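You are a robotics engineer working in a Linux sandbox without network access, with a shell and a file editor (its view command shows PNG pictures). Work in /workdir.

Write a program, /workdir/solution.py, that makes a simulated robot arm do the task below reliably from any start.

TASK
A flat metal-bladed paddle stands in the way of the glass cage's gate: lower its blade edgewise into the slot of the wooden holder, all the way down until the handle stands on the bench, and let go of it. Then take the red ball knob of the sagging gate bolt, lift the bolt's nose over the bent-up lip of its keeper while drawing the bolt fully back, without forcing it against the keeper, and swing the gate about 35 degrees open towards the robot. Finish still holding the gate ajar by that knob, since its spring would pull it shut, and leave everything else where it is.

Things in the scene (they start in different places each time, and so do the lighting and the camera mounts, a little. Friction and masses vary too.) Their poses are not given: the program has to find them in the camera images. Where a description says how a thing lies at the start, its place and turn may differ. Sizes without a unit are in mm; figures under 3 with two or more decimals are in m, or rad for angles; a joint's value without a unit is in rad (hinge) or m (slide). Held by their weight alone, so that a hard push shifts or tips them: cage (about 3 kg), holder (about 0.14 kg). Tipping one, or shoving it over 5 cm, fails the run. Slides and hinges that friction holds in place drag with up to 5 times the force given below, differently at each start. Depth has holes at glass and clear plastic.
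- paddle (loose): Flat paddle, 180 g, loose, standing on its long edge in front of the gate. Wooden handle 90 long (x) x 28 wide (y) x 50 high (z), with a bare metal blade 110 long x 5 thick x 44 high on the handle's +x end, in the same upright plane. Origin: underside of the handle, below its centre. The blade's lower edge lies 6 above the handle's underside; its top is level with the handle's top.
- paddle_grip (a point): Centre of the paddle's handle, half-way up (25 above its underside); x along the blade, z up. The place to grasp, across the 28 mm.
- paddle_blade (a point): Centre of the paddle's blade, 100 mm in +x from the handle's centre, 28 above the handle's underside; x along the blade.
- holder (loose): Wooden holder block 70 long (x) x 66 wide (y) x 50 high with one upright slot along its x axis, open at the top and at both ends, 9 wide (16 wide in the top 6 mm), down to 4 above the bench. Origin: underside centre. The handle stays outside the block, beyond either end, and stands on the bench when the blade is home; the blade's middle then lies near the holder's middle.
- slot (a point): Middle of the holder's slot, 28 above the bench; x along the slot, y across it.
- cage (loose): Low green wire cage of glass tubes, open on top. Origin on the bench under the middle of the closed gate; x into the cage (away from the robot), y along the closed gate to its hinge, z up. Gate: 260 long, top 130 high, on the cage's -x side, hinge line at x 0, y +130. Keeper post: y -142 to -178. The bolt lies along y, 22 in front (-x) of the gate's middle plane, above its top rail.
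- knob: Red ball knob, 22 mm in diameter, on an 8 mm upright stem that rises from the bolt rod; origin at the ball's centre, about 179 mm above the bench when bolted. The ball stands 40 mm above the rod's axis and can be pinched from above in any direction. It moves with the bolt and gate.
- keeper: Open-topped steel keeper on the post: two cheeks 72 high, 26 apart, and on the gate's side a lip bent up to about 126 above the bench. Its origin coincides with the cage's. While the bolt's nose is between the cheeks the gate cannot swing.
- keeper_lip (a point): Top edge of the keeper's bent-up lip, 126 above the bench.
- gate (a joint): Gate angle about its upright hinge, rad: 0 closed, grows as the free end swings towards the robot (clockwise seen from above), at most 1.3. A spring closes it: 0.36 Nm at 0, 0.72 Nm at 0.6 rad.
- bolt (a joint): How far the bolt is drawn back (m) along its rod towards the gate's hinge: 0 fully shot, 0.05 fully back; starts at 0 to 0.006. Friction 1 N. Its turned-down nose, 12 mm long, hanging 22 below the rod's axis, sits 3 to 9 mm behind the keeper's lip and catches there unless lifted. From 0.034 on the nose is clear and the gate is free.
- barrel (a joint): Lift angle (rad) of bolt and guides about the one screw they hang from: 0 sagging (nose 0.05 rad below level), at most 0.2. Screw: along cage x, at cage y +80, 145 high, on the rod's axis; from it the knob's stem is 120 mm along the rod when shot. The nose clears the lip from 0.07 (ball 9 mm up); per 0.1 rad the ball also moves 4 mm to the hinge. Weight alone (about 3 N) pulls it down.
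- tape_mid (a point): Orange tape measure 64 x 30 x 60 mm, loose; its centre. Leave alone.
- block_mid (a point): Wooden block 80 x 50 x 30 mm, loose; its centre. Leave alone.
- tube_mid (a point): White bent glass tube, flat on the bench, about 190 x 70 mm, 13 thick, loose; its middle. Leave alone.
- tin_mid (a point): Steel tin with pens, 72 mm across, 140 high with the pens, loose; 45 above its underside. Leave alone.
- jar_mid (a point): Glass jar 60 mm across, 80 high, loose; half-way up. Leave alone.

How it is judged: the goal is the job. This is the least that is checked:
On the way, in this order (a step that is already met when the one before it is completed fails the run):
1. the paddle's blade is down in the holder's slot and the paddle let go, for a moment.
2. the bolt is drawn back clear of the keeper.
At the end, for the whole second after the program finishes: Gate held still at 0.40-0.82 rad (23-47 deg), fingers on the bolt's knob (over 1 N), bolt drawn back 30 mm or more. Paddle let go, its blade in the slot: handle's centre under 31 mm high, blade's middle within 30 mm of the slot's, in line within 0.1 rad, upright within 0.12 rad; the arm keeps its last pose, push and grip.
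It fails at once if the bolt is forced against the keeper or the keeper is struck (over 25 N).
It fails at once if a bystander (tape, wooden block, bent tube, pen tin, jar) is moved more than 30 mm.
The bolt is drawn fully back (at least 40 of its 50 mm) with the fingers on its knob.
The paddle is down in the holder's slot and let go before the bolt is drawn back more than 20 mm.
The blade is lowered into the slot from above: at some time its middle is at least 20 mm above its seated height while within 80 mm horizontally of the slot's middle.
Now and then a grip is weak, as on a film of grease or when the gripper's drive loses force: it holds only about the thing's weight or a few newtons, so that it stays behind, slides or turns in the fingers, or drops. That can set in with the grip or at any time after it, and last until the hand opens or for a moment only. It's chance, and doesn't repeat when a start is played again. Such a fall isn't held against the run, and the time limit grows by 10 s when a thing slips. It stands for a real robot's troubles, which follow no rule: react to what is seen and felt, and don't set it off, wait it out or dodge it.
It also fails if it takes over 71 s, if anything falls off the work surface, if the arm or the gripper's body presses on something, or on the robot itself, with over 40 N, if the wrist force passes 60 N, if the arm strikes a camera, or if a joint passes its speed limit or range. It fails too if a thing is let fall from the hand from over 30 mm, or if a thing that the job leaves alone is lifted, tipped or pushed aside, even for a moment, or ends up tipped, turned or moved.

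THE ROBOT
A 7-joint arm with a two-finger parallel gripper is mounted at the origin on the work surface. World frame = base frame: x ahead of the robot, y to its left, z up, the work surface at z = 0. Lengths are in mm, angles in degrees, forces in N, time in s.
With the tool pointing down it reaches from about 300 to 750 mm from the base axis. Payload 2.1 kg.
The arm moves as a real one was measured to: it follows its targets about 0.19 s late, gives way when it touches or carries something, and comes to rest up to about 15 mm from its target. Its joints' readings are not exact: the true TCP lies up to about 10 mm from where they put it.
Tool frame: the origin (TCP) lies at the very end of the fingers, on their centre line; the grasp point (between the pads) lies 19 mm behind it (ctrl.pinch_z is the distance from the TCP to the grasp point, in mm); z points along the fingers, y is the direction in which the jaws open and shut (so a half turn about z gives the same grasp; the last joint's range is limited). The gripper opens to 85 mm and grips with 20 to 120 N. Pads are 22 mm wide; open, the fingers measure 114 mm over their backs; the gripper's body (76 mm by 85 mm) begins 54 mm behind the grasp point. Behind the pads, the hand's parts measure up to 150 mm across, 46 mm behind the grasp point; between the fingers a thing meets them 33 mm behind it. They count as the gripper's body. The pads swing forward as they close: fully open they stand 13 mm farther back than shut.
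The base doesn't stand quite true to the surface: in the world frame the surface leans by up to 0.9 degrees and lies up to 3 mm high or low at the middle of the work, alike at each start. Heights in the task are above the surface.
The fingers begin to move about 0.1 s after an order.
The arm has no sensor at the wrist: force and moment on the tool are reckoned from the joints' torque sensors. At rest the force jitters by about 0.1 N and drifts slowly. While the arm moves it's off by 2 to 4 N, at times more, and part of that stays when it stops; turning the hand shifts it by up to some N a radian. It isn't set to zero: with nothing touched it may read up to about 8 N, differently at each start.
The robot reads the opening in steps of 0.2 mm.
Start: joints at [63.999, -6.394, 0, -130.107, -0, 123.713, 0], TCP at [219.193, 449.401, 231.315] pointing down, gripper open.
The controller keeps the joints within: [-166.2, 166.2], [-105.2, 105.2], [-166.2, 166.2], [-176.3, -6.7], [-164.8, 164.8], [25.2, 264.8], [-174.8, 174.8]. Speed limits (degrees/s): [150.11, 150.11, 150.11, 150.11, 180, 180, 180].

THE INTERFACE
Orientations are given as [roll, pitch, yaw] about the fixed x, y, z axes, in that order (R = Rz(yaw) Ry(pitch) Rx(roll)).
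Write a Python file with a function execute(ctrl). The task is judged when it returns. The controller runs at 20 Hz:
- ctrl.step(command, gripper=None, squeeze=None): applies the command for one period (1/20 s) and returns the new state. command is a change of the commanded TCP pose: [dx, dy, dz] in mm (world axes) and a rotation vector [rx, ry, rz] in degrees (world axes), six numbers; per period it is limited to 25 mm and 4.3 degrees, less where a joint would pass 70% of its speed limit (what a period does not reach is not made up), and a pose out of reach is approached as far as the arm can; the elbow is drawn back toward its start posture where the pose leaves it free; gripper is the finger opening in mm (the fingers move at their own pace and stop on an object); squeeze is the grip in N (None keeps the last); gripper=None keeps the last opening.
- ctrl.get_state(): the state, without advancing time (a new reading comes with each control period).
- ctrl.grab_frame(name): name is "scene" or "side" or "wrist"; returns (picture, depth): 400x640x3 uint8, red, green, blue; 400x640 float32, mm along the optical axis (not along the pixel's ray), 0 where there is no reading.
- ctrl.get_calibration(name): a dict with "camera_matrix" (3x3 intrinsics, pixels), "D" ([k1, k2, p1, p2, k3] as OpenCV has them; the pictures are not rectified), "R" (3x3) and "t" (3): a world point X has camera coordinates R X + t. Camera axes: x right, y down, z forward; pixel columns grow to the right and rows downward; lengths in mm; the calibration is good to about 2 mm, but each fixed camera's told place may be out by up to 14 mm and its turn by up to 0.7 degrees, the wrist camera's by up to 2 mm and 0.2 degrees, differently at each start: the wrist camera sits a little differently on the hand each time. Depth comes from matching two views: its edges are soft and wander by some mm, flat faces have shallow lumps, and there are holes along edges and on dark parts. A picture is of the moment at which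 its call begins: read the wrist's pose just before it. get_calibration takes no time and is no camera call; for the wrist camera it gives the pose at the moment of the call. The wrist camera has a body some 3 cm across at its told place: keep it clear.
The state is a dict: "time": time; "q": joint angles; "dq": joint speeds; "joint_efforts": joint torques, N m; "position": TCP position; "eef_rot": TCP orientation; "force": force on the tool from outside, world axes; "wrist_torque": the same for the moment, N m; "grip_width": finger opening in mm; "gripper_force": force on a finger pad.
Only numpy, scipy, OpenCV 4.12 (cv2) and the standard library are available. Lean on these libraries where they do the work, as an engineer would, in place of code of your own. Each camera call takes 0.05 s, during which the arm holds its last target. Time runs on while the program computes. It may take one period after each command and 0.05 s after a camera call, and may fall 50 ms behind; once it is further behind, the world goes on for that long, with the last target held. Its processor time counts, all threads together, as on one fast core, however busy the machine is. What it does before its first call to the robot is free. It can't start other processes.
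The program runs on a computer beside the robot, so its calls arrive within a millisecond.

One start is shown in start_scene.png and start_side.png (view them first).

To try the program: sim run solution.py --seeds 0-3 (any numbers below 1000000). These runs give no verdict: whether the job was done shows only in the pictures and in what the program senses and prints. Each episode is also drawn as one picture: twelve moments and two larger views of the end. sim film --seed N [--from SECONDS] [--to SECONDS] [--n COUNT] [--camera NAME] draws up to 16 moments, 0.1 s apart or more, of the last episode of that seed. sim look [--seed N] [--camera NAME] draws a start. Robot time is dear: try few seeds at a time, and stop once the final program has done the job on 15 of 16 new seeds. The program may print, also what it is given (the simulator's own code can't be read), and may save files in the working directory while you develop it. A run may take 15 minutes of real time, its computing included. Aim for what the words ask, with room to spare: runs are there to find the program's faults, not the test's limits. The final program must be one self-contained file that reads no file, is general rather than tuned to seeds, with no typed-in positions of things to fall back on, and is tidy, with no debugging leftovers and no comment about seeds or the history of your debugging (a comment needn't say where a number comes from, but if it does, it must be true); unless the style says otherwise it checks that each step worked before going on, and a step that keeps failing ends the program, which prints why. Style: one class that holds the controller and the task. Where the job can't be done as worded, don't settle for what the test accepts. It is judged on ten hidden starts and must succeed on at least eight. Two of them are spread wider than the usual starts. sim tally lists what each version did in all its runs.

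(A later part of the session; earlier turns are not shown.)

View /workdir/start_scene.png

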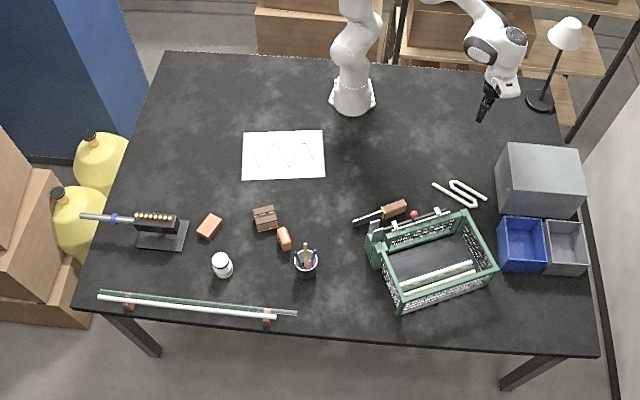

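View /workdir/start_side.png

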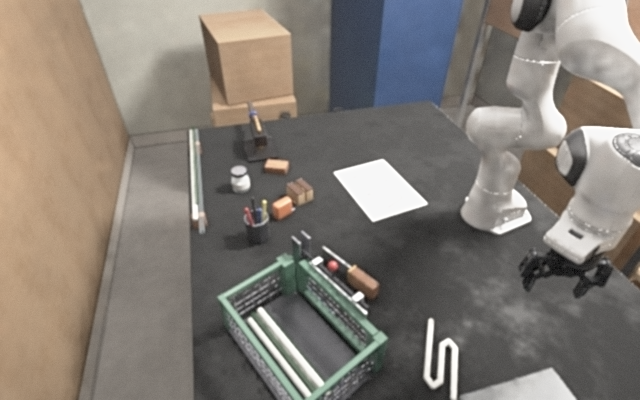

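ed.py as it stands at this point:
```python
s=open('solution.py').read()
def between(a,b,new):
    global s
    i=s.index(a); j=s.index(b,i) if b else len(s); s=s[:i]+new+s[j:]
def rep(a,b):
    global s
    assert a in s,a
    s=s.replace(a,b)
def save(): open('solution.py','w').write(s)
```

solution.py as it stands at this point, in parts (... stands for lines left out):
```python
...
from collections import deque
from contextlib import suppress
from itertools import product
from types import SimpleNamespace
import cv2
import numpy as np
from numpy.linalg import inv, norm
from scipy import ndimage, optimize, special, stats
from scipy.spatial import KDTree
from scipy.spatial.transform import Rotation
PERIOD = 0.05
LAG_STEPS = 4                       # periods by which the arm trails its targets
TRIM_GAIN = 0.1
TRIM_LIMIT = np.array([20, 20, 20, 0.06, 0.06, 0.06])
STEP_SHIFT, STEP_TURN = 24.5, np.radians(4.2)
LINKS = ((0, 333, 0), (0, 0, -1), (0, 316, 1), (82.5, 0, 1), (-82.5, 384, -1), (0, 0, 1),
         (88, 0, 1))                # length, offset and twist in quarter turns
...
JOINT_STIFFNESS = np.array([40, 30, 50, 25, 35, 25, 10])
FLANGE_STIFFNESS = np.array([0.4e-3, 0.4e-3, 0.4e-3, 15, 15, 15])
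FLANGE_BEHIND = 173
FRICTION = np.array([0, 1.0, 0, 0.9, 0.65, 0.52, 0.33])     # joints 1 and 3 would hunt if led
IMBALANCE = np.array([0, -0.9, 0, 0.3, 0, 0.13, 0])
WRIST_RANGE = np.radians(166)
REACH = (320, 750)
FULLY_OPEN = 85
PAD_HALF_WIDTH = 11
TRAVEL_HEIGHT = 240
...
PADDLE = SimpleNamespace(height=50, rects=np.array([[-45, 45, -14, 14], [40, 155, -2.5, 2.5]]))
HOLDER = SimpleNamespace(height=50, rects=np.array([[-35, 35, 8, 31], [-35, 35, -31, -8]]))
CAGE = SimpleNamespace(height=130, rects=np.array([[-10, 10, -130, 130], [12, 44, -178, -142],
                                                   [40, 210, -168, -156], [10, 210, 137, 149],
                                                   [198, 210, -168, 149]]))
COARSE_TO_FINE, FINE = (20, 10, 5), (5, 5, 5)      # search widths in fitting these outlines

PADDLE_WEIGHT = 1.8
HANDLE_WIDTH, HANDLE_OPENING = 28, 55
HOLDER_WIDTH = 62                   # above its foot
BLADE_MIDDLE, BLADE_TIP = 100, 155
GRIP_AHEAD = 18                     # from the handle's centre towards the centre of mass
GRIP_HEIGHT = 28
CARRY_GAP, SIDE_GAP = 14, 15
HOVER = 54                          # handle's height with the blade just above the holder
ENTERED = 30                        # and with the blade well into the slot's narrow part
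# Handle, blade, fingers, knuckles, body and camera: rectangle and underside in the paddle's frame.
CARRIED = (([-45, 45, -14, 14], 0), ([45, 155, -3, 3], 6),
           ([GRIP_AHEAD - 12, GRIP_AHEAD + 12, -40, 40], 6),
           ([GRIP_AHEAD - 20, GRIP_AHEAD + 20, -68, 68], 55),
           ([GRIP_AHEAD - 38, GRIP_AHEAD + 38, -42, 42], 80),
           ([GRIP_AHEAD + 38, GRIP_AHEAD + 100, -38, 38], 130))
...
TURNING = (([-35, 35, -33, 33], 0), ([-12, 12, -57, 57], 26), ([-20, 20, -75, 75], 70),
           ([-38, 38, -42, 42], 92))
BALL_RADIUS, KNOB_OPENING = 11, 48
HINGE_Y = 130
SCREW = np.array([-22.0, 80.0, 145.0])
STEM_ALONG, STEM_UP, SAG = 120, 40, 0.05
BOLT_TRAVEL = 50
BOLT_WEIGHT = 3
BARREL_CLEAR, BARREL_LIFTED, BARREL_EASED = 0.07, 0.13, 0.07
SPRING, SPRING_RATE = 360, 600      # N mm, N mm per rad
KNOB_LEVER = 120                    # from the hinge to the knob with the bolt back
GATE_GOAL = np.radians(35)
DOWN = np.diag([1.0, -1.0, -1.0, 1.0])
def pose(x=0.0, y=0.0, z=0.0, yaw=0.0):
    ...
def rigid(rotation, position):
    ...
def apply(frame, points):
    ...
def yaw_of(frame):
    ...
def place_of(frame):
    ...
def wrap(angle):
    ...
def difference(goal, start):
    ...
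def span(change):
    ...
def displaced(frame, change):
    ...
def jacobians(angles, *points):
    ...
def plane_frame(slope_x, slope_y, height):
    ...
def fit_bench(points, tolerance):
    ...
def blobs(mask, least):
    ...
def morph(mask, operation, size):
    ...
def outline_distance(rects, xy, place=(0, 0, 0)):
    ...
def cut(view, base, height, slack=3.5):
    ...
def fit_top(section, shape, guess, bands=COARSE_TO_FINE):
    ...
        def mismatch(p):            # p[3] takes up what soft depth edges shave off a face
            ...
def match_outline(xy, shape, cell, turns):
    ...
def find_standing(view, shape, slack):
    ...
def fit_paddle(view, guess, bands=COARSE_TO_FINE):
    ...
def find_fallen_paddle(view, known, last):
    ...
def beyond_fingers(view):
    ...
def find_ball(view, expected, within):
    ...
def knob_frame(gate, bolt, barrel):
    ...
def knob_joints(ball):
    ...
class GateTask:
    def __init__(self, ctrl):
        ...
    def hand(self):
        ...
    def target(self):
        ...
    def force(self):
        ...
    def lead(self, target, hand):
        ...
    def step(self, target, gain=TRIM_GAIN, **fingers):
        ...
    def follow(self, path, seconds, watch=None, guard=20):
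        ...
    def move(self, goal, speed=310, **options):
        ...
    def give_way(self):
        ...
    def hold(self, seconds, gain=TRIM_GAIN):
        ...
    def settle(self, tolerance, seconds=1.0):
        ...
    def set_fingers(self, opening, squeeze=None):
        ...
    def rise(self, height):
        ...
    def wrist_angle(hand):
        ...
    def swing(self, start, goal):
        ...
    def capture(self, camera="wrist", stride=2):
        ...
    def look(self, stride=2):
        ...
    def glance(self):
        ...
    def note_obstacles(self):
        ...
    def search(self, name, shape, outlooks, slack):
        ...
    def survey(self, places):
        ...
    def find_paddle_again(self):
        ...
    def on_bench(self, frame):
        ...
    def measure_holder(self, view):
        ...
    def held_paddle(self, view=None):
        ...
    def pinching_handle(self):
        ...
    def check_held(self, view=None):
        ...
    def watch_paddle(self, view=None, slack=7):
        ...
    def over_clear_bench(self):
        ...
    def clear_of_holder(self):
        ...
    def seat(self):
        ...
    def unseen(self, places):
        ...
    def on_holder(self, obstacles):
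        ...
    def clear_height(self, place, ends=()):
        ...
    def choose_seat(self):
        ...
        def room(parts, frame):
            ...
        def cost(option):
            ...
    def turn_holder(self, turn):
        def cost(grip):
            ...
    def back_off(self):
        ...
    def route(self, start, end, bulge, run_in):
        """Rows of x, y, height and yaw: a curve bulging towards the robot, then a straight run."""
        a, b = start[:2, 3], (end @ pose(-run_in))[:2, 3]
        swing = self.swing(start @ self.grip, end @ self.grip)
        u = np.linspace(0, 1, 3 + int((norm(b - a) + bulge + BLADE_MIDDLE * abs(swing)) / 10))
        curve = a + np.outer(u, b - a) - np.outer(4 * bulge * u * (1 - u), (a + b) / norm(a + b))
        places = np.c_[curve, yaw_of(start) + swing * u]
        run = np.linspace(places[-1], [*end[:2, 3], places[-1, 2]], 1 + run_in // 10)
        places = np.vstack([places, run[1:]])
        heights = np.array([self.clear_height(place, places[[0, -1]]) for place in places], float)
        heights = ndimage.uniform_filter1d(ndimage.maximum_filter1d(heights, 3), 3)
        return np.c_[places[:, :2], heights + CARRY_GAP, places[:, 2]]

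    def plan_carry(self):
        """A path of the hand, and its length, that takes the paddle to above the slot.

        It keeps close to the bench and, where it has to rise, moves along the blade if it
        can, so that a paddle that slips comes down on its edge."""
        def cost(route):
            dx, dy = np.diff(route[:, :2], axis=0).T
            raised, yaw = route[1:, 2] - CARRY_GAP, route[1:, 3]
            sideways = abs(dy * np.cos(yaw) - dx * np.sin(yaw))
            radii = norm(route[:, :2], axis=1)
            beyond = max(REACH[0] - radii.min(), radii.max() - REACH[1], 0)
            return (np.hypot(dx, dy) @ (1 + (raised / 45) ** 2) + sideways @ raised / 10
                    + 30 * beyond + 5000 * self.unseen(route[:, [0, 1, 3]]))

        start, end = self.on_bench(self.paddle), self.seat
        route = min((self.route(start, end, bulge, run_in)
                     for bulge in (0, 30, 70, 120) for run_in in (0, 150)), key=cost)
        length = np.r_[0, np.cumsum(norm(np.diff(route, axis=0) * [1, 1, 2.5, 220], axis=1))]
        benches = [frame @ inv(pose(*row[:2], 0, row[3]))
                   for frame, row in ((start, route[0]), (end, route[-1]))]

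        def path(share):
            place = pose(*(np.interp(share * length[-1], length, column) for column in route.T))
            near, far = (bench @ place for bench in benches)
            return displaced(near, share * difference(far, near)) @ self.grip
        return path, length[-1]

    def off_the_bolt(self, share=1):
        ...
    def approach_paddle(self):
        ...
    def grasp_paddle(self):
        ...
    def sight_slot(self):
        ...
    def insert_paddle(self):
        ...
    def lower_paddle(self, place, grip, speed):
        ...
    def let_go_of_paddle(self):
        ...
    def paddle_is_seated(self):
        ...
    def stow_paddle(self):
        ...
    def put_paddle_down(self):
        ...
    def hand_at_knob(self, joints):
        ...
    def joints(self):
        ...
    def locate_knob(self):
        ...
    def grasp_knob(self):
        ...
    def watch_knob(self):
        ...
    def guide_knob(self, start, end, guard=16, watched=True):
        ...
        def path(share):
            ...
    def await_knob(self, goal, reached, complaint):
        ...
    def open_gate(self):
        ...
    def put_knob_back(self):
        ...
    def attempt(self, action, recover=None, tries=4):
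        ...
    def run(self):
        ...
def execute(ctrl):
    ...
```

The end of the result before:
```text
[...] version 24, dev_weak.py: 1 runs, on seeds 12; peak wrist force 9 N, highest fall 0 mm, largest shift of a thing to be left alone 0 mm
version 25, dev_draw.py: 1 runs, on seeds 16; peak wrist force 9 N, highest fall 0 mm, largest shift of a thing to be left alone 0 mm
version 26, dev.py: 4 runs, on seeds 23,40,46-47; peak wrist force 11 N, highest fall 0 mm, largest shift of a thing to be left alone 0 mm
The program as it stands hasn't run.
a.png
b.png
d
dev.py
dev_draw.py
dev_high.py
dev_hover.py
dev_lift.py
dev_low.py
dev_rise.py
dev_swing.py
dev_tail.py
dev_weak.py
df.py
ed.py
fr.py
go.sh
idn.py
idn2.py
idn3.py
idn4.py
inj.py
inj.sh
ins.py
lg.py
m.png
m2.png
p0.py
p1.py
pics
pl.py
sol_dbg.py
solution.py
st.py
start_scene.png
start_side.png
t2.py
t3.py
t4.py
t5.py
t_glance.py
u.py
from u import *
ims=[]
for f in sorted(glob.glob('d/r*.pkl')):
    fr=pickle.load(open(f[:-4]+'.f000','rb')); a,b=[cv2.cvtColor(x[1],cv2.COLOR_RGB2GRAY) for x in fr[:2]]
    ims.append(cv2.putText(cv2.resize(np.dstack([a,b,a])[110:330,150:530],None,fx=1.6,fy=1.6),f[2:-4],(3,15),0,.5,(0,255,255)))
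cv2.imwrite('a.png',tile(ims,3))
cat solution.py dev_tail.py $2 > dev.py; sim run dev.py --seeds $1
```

```bash
cd /workdir && sed -n 328,698p solution.py
```

```text
        # The hand on the paddle, turned so that its camera looks down on the blade.
        self.grip = pose(GRIP_AHEAD, 0, GRIP_HEIGHT - ctrl.pinch_z, np.pi) @ DOWN
        self.surveyed = self.bench = self.cage = self.paddle = self.holder = None
        self.paddle_in_hand = self.ball_in_hand = None
        self.stand_off = None       # from the holder's middle to that of the seated handle
        self.clear_spot = None      # the last place on the way where the paddle could stand
        self.paddle_disturbed = self.cage_measured = False

    # Motion

    @property
    def hand(self):
        turn = Rotation.from_euler("xyz", self.state["eef_rot"], degrees=True)
        return rigid(turn.as_matrix(), self.state["position"])

    @property
    def target(self):
        return self.targets[-1]

    @property
    def force(self):
        return np.mean(self.forces, axis=0)

    def lead(self, target, hand):
        """How far to aim past a target for the joints to overcome friction and load."""
        flange = hand @ pose(z=-FLANGE_BEHIND)
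        at_tcp, at_flange = jacobians(np.radians(self.state["q"]), hand[:3, 3], flange[:3, 3])
        stiffness = np.diag(JOINT_STIFFNESS) + at_flange.T * FLANGE_STIFFNESS @ at_flange
        elbow_fixed = at_tcp * [1, 1, 0, 1, 1, 1, 1]
        wanted = np.linalg.lstsq(elbow_fixed, difference(target, hand), rcond=None)[0]
        torque = np.clip(4 * np.diag(stiffness) * wanted, -FRICTION, FRICTION)
        torque += IMBALANCE + self.load @ at_tcp[:3] / 1000
        return at_tcp @ np.linalg.solve(stiffness, torque)

    def step(self, target, gain=TRIM_GAIN, **fingers):
        """Advance one period; while the arm goes slowly, trim away its error."""
        hand = self.hand
        if span(difference(target, self.targets[0])) < 8:
            error = difference(self.targets[0], hand)
            self.trim += gain * error / max(span(error) / 4, 1)
            self.trim = np.clip(self.trim, -TRIM_LIMIT, TRIM_LIMIT)
        self.targets.append(target)
        command = displaced(target, self.trim + self.lead(target, hand))
        change = difference(command, self.command)
        change /= max(1, norm(change[:3]) / STEP_SHIFT, norm(change[3:]) / STEP_TURN)
        self.command = displaced(self.command, change)
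        self.state = self.ctrl.step(np.r_[change[:3], np.degrees(change[3:])], **fingers)
        self.forces.append(self.state["force"])

    def follow(self, path, seconds, watch=None, guard=20):
        """Run along path(0 to 1), calling watch now and then; stop at a force over guard."""
        rest = self.force
        count = max(int(seconds / PERIOD), 6)
        for i in range(1, count + 1):
            u = i / count
            self.step(path(u * u * (3 - 2 * u)))
            if norm(self.force - rest) > guard:
                self.give_way()
                raise RuntimeError("the hand met an unexpected force")
            if watch and i % 5 == 0:
                watch()

    def move(self, goal, speed=310, **options):
        start = self.target
        change = difference(goal, start)
        if abs(self.swing(start, goal) - change[5]) > np.pi:
            change[3:] *= 1 - 2 * np.pi / norm(change[3:])      # the short way is out of range
        seconds = 0.25 + max(norm(change[:3]) / speed, norm(change[3:]) / 0.9)
        self.follow(lambda u: displaced(start, u * change), seconds, **options)

    def give_way(self):
        """Take the targets back to where the hand is."""
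        start, change = self.target, difference(self.hand, self.target)
        for u in (1 / 3, 2 / 3, 1):
            self.step(displaced(start, u * change), gain=0)

    def hold(self, seconds, gain=TRIM_GAIN):
        for _ in range(round(seconds / PERIOD)):
            self.step(self.target, gain)

    def settle(self, tolerance, seconds=1.0):
        """Wait, for at most that long, until the hand stays near its target."""
        calm = 0
        for _ in range(round(seconds / PERIOD)):
            self.step(self.target)
            calm = calm + 1 if span(difference(self.target, self.hand)) < tolerance else 0
            if calm == 3:
                return

    def set_fingers(self, opening, squeeze=None):
        """Order an opening, wait until the fingers stand and return where they do."""
        widths = []
        for _ in range(40):
            self.step(self.target, gain=0, gripper=opening, squeeze=squeeze)
            widths.append(self.state["grip_width"])
            if len(widths) > 6 and np.ptp(widths[-4:]) < 0.3:
                break
        return widths[-1]

    def rise(self, height):
        if self.target[2, 3] < height - 3:
            self.move(pose(z=height - self.target[2, 3]) @ self.target)

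    @staticmethod
    def wrist_angle(hand):
        """About where the last joint stands for a hand pointing down."""
        return wrap(np.arctan2(hand[1, 3], hand[0, 3]) - yaw_of(hand))

    def swing(self, start, goal):
        """The hand's turn about the vertical that keeps the last joint within its range."""
        bearings = [np.arctan2(hand[1, 3], hand[0, 3]) for hand in (start, goal)]
        return bearings[1] - bearings[0] - self.wrist_angle(goal) + self.wrist_angle(start)

    # Seeing

    def capture(self, camera="wrist", stride=2):
        calibration = self.ctrl.get_calibration(camera)
        self.state = self.ctrl.get_state()
        picture, depth = self.ctrl.grab_frame(camera)
        self.targets.append(self.target)
        if camera not in self.rays:
            pixels = np.dstack(np.indices(depth.shape, dtype=np.float32)[::-1])
            flat = cv2.undistortPoints(pixels.reshape(-1, 1, 2), calibration["camera_matrix"],
                                       calibration["D"])
            self.rays[camera] = np.dstack([flat.reshape(pixels.shape), np.ones_like(depth)])
        frame = inv(rigid(calibration["R"], calibration["t"]))
        depth = depth[::stride, ::stride]
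        eye, rays = frame[:3, 3], self.rays[camera][::stride, ::stride] @ frame[:3, :3].T
        return SimpleNamespace(picture=picture[::stride, ::stride], eye=eye, rays=rays,
                               points=eye + rays * depth[..., None], valid=depth > 0,
                               hand=self.hand, focal=calibration["camera_matrix"][0, 0] / stride)

    def look(self, stride=2):
        """A wrist view together with the bench in it; the cage's raised floor is left out."""
        view = self.capture(stride=stride)
        points = view.points[view.valid]
        points = points[::1 + len(points) // 4000]
        x, y, _ = apply(inv(self.cage), points).T
        self.bench = view.bench = fit_bench(points[(x < -40) | (abs(y) > 220)], 2)
        return view

    def glance(self):
        """Place the cage roughly and list likely places of the holder, by the scene camera."""
        view = self.capture("scene", stride=1)
        distance = norm(view.points[..., :2], axis=-1)
        around = view.valid & (view.points[..., 0] > 150) & (distance < 1000)
        bench = fit_bench(view.points[around][::10], 10)
        points = apply(inv(bench), view.points)
        height = points[..., 2]
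        tint = np.median(view.picture[around & (abs(height) < 10)], axis=0)
        r, g, b = np.moveaxis(view.picture * (tint.mean() / tint), -1, 0)

        green = cut(view, bench, CAGE.height).xy[(g - r > 10) & (g - b > 4)]
        facing_robot = range(-60, 61, 3)
        self.cage, covered = match_outline(green[norm(green, axis=1) < 1200], CAGE, 5, facing_robot)
        if covered < 0.35:
            raise RuntimeError("the cage is not in view")

        wood = (around & (distance < REACH[1] + 100) & (r - g > 5) & (r - b > 10)
                & (height > 15) & (height < 75))
        places = []
        for patch in blobs(morph(morph(wood, cv2.MORPH_CLOSE, 3), cv2.MORPH_OPEN, 3), 80):
            patch &= wood
            top = np.percentile(height[patch], 80)
            xy = points[patch & (height > top - 15)][:, :2].astype(np.float32)
            centre, size, _ = cv2.minAreaRect(xy)
            misfit = 2 * abs(top - HOLDER.height) + abs(np.array(size) - 68).sum()
            places.append((misfit, centre))
        return [centre for _, centre in sorted(places)]

    def note_obstacles(self):
        """Add the tops of the things below the hand to the obstacles: x, y and height."""
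        view = self.look(stride=4)
        usable = beyond_fingers(view)
        height = apply(inv(view.bench), view.points)[..., 2] * usable
        tops = (height > 8) & (height > cv2.dilate(height, np.ones((3, 3))) - 6)
        points = np.vstack([self.obstacles, np.c_[view.points[tops][:, :2], height[tops]]])
        points = points[np.argsort(-points[:, 2])]
        cells = np.round(points[:, :2] / 6) @ [1, 1000]
        self.obstacles = points[np.unique(cells, return_index=True)[1]]
        self.seen = np.vstack([self.seen, view.points[::3, ::3, :2][usable[::3, ::3]]])

    def search(self, name, shape, outlooks, slack):
        """Look for a thing from each of some hand poses, noting obstacles on the way."""
        for outlook in outlooks:
            self.move(outlook, watch=self.note_obstacles)
            self.hold(0.2)
            self.note_obstacles()
            found = find_standing(self.look(), shape, slack)
            if found is not None:
                return found
        raise RuntimeError(f"the {name} was not found")

    def survey(self, places):
        """Find paddle, holder and obstacles from above, and settle where the paddle goes."""
        self.obstacles = np.empty((0, 3))
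        before_gate = [self.cage @ pose(-130, y, z, np.pi / 2) @ DOWN
                       for y, z in ((-55, 260), (-80, 370))]
        # The thin blade reads too low in depth, hence the wide slack.
        self.paddle = self.clear_spot = self.search("paddle", PADDLE, before_gate, slack=14)
        places = sorted(places, key=lambda place: norm(place - self.paddle[:2, 3]) < 70)
        above = [pose(x - 40, y - 75, 280, np.pi / 2) @ DOWN for x, y in places[:4]]
        for outlook in above:
            outlook[:2, 3] *= min(1, (REACH[1] - 30) / norm(outlook[:2, 3]))
        self.holder = self.search("holder", HOLDER, above, slack=5)
        apart = outline_distance(PADDLE.rects, self.obstacles, place_of(self.paddle))
        self.obstacles = self.obstacles[(apart > 18) | (self.obstacles[:, 2] > PADDLE.height + 10)]
        self.surveyed = KDTree(self.seen)
        self.choose_seat()

    def find_paddle_again(self):
        last = self.on_bench(self.paddle)
        for ahead, height in ((0, 70), (30, 240), (60, 360)):
            self.rise(height)
            self.move(self.off_the_bolt() @ last @ pose(ahead, 0, height) @ self.grip)
            self.hold(0.25)
            view = self.look()
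            if height < 100:
                found = fit_paddle(view, last, FINE)
            else:
                found = find_fallen_paddle(view, self.obstacles, last)
            if found is not None and (inv(view.bench) @ found)[2, 3] > -8:
                self.paddle = found
                return
        raise RuntimeError("the paddle was not found standing on its edge")

    def on_bench(self, frame):
        """The level pose on the bench below a frame."""
        local = inv(self.bench) @ frame
        return self.bench @ pose(*local[:2, 3], 0, yaw_of(local))

    def measure_holder(self, view):
        holder, overlap = fit_top(cut(view, view.bench, HOLDER.height), HOLDER, self.holder)
        if overlap < 0.6:
            raise RuntimeError("the holder is not where it was")
        self.holder = holder

    def held_paddle(self, view=None):
        """The paddle's pose relative to the hand, or None if it is not well in the fingers."""
        view = view or self.capture(stride=4)
        found = fit_paddle(view, view.hand @ inv(self.grip), FINE)
        if found is None:
            return None
        self.paddle = found
        x, _, z = (inv(found) @ view.hand)[:3, 3]
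        on_handle = abs(x) < 45 and z < PADDLE.height - 12
        return inv(view.hand) @ found if on_handle and self.pinching_handle() else None

    def pinching_handle(self):
        return abs(self.state["grip_width"] - HANDLE_WIDTH) < 3

    def check_held(self, view=None):
        held = self.held_paddle(view)
        if held is None:
            raise RuntimeError("the paddle is not in the fingers")
        return held

    def watch_paddle(self, view=None, slack=7):
        """Raise if the paddle has slid, turned or dropped; else return its pose in the hand."""
        held = self.check_held(view)
        shift = inv(self.paddle_in_hand) @ held
        if max(abs(shift[2, 3]), abs((shift @ pose(BLADE_TIP))[2, 3])) > slack:
            raise RuntimeError("the paddle slipped in the fingers")
        if self.over_clear_bench():
            self.clear_spot = self.paddle
        return held

    def over_clear_bench(self):
        return self.clear_height(place_of(self.paddle)) == 0

    def clear_of_holder(self):
        return norm((self.paddle @ pose(BLADE_MIDDLE) - self.holder)[:2, 3]) > 110

    # The paddle

    @property
    def seat(self):
        """The paddle's pose when it is home."""
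        return self.holder @ pose(-self.stand_off)

    def unseen(self, places):
        """Whether paddle or fingers, at any of some (x, y, yaw), leave the surveyed bench."""
        probes = np.array([[-45 - 2 * SIDE_GAP, 0, 0], [BLADE_TIP + SIDE_GAP, 0, 0],
                           [GRIP_AHEAD, 40 + 2 * SIDE_GAP, 0], [GRIP_AHEAD, -40 - 2 * SIDE_GAP, 0]])
        points = np.vstack([apply(pose(x, y, 0, yaw), probes) for x, y, yaw in places])
        return self.surveyed.query(points[:, :2])[0].max() > 22

    def on_holder(self, obstacles):
        apart = outline_distance(HOLDER.rects, obstacles, place_of(self.holder))
        return (apart < 15) & (obstacles[:, 2] < HOLDER.height + 5)

    def clear_height(self, place, ends=()):
        """Height at which paddle and hand just pass over the obstacles at (x, y, yaw).

        They may come as near to a thing as they do at the route's ends, but for the holder."""
        height = 0
        apart = norm(self.obstacles[:, :2] - place[:2], axis=1)
        around = self.obstacles[apart < BLADE_TIP + 2 * SIDE_GAP]
        for rect, underside in CARRIED:
            near = around[around[:, 2] > underside + height]
            near = near[outline_distance([rect], near, place) < SIDE_GAP]
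            if len(near) and len(ends):
                allowed = np.min([outline_distance([rect], near, end) for end in ends], axis=0)
                closer = outline_distance([rect], near, place) < allowed - 3
                near = near[closer | self.on_holder(near)]
            height = max(height, near[:, 2].max(initial=0) - underside)
        return height

    def choose_seat(self):
        """Point the holder's frame so that the handle goes to its -x end, one with room.

        Only if neither end has room is the holder turned on the spot, as little as will do."""
        others = self.obstacles[~self.on_holder(self.obstacles)]

        def room(parts, frame):
            gaps = [outline_distance([rect], others[others[:, 2] > underside], place_of(frame))
                    for rect, underside in parts]
            return np.sort(np.concatenate(gaps))[2]         # a stray point or two do not count

        def cost(option):
            end, turn, closer = option
            seat = self.holder @ pose(yaw=end + turn) @ pose(closer - BLADE_MIDDLE)
            hand = seat @ self.grip
            beyond = (abs(self.wrist_angle(hand)) > WRIST_RANGE
                      or not REACH[0] < norm(hand[:2, 3]) < REACH[1])
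            gap, effort = room(CARRIED, seat), abs(self.swing(self.paddle @ self.grip, hand))
            if turn:
                gap = min(gap - 6, *(room(TURNING, self.holder @ pose(yaw=angle))
                                     for angle in (0, turn / 2, turn)))
                effort += 16 + 8 * abs(turn)
            crowding = 4 * max(8 - gap, 0) + max(20 - gap, 0) / 8
            return (1000 * beyond + 30 * self.unseen([place_of(seat)]) + crowding + closer / 20
                    + effort)

        # Either end, any turn of the holder, the blade centred or a little further in.
        best = min(product((0, np.pi), np.radians(np.arange(-60, 61, 5)), (0, 11)), key=cost)
        if cost(best) > 50:
            raise RuntimeError("there is no room for the handle beside the holder")
        end, turn, closer = best
        self.stand_off = BLADE_MIDDLE - closer
        if turn:
            print(f"No room at either end: turning the holder by {np.degrees(turn):.0f} degrees")
            self.turn_holder(turn)
            outline = np.mgrid[-35:36:5, -33:34:6, :1].reshape(3, -1).T
            tops = apply(self.holder, outline) * [1, 1, 0] + [0, 0, HOLDER.height]
            self.obstacles = np.vstack([others, tops])
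        self.holder = self.holder @ pose(yaw=end)

    def turn_holder(self, turn):
        def cost(grip):
            wrist = self.wrist_angle(self.holder @ grip)
            return (max(abs(wrist), abs(wrist - turn)) > WRIST_RANGE,
                    abs(self.swing(self.target, self.holder @ grip)))

        grip = min((pose(z=22, yaw=yaw) @ DOWN for yaw in (0, np.pi)), key=cost)
        self.move(self.holder @ pose(z=TRAVEL_HEIGHT - 20) @ grip)
        self.move(self.holder @ pose(z=70) @ grip, speed=200)
        self.hold(0.3)
        self.measure_holder(self.look())
        self.move(self.holder @ grip, speed=70, guard=10)
        self.settle(1.5)
        if abs(self.set_fingers(0, squeeze=20) - HOLDER_WIDTH) > 5:
            raise RuntimeError("the fingers missed the holder")
        self.holder = self.holder @ pose(yaw=turn)
        self.move(self.holder @ grip, guard=12)
        self.settle(2)
        self.set_fingers(FULLY_OPEN)
        self.move(self.holder @ pose(z=90) @ grip, speed=120)
        self.hold(0.3)
        self.measure_holder(self.look())
        self.rise(TRAVEL_HEIGHT)
```

```bash
cd /workdir && cp solution.py sol_v26.py && cat pl.py && sed -i 's/for bulge in (0, 30, 70, 120) for run_in in (0, 150)), key=cost)/for bulge in (0, 30, 70, 120) for run_in in (0, 50, 150)), key=cost)/' solution.py && time python3 pl.py
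```

View /workdir/m.png

```text
import sys,time
from u import *
import solution as S
from numpy.linalg import inv
class F:
    pinch_z=18.7
    def __init__(s,fr): s.fr=fr; s.i=0
    def get_state(s): return s.fr[s.i][3]
    def get_calibration(s,n): return s.fr[s.i][0]
    def grab_frame(s,n): return s.fr[s.i][1:3]
    def step(s,*a,**k): return s.get_state()
ims=[]
for n in sys.argv[1:] or [f[2:-4] for f in sorted(glob.glob('d/r*.pkl'))]:
    log,fr=load(n); c=F(fr); t=S.GateTask(c)
    for c.i,f in enumerate(fr):
        if 'glance' in f[4]: t.glance()
        elif 'note_obs' in f[4]: t.note_obstacles()
        elif 'search' in f[4] and t.paddle is None: t.paddle=S.find_standing(t.look(),S.PADDLE,14)
        elif 'search' in f[4]: t.holder=S.find_standing(t.look(),S.HOLDER,5)
    t.obstacles=t.obstacles[(S.outline_distance(S.PADDLE.rects,S.apply(inv(t.paddle),t.obstacles))>18)|(t.obstacles[:,2]>60)]
    t.surveyed=S.KDTree(t.seen); t.turn_holder=lambda a: setattr(t,'holder',t.holder@S.pose(yaw=a)); t.choose_seat()
    t0=time.process_time(); path,L=t.plan_carry(); print(n,t.unseen([S.place_of(path(u)@inv(t.grip)) for u in np.linspace(0,1,40)]),[t.unseen([S.place_of(t.holder@S.pose(yaw=a)@S.pose(-100))]) for a in (0,np.pi)],round(L),time.process_time()-t0,len(t.obstacles))
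    I=np.full((400,600,3),255,np.uint8); px=lambda p:(int((p[1]+700)*.55),int((p[0]-200)*.55))
    for p in t.seen[::3]: cv2.circle(I,px(p),2,(235,235,235),-1)
    col=zimg(t.obstacles[None],np.ones((1,len(t.obstacles))))[0]
    for p,k in zip(t.obstacles[::-1],col[::-1]): cv2.circle(I,px(p),1,k.tolist(),-1)
    for u in np.linspace(0,1,16):
        P=path(u)@inv(t.grip); k=zimg(P[None,None,:3,3],np.ones((1,1)))[0,0].tolist()
        for (x0,x1,y0,y1),_ in S.CARRIED[:6 if u in(0,1) else 2]:
            cv2.polylines(I,[np.array([px(S.apply(P,np.array([x,y,0]))) for x,y in((x0,y0),(x1,y0),(x1,y1),(x0,y1))])],True,k)
    ims.append(cv2.putText(I,n,(3,15),0,.5,(0,0,0)))
cv2.imwrite('m.png',tile(ims,3))
r21934641 False [np.False_, np.False_] 369 0.11158093599999996 1979
No room at either end: turning the holder by -50 degrees
r21960479 False [np.False_, np.False_] 1268 0.38554182599999987 2639
r21988193 False [np.False_, np.False_] 1449 0.33265806600000003 2500
r21995954 False [np.False_, np.False_] 1318 0.22926684699999988 2762

real	0m4.401s
user	0m4.429s
sys	0m0.375s
```

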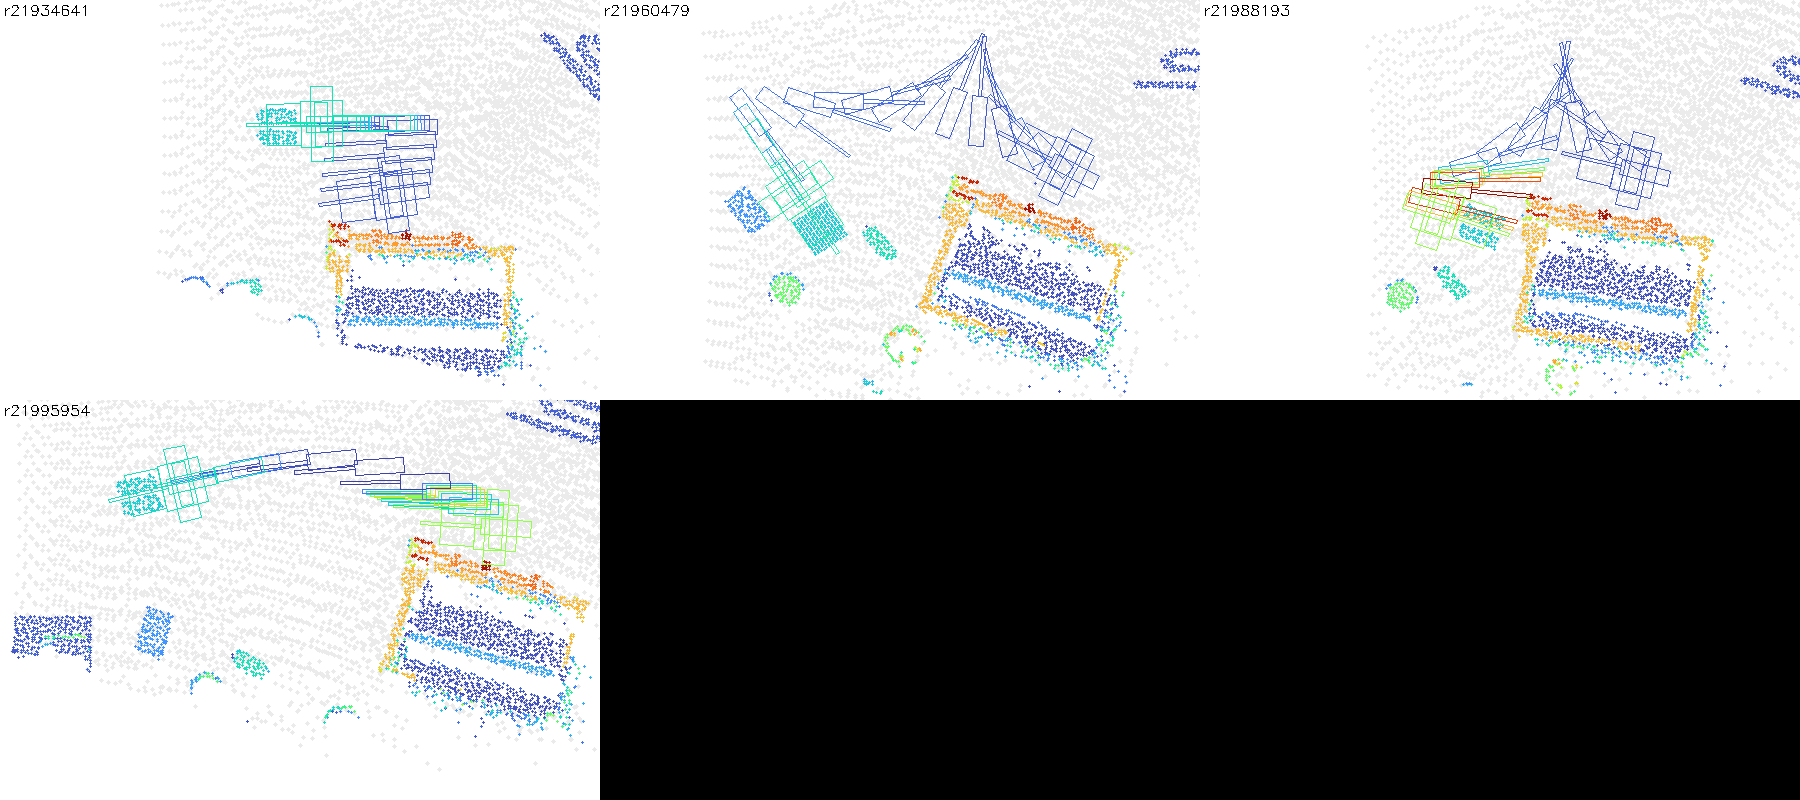

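```bash
cd /workdir && cp sol_v26.py solution.py && python3 - <<'E'
from ed import *
rep('''        """Rows of x, y, height and yaw: a curve bulging towards the robot, then a straight run."""
        a, b = start[:2, 3], (end @ pose(-run_in))[:2, 3]
''','''        """Rows of x, y, height and yaw.

        A step away from the gate, a curve bulging towards the robot, then a straight run."""
        a, b = start[:2, 3] - STEP_OUT * self.cage[:2, 0], (end @ pose(-run_in))[:2, 3]
''')
rep('''        places = np.c_[curve, yaw_of(start) + swing * u]
''','''        places = np.c_[curve, yaw_of(start) + swing * u * u * (3 - 2 * u)]
        out = np.linspace(place_of(start), places[0], STEP_OUT // 10, endpoint=False)
''')
rep("np.vstack([places, run[1:]])","np.vstack([out, places, run[1:]])")
rep("CARRY_GAP, SIDE_GAP = 14, 15","CARRY_GAP, SIDE_GAP, STEP_OUT = 14, 15, 30")
save()
E
python3 pl.py
```

View /workdir/m.png

```text
r21934641 False [np.False_, np.False_] 370 0.08940110000000012 1979
No room at either end: turning the holder by -50 degrees
r21960479 False [np.False_, np.False_] 1321 0.2864991699999999 2639
r21988193 False [np.False_, np.False_] 1522 0.2443123370000002 2500
r21995954 False [np.False_, np.False_] 720 0.17363552399999982 2762
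```

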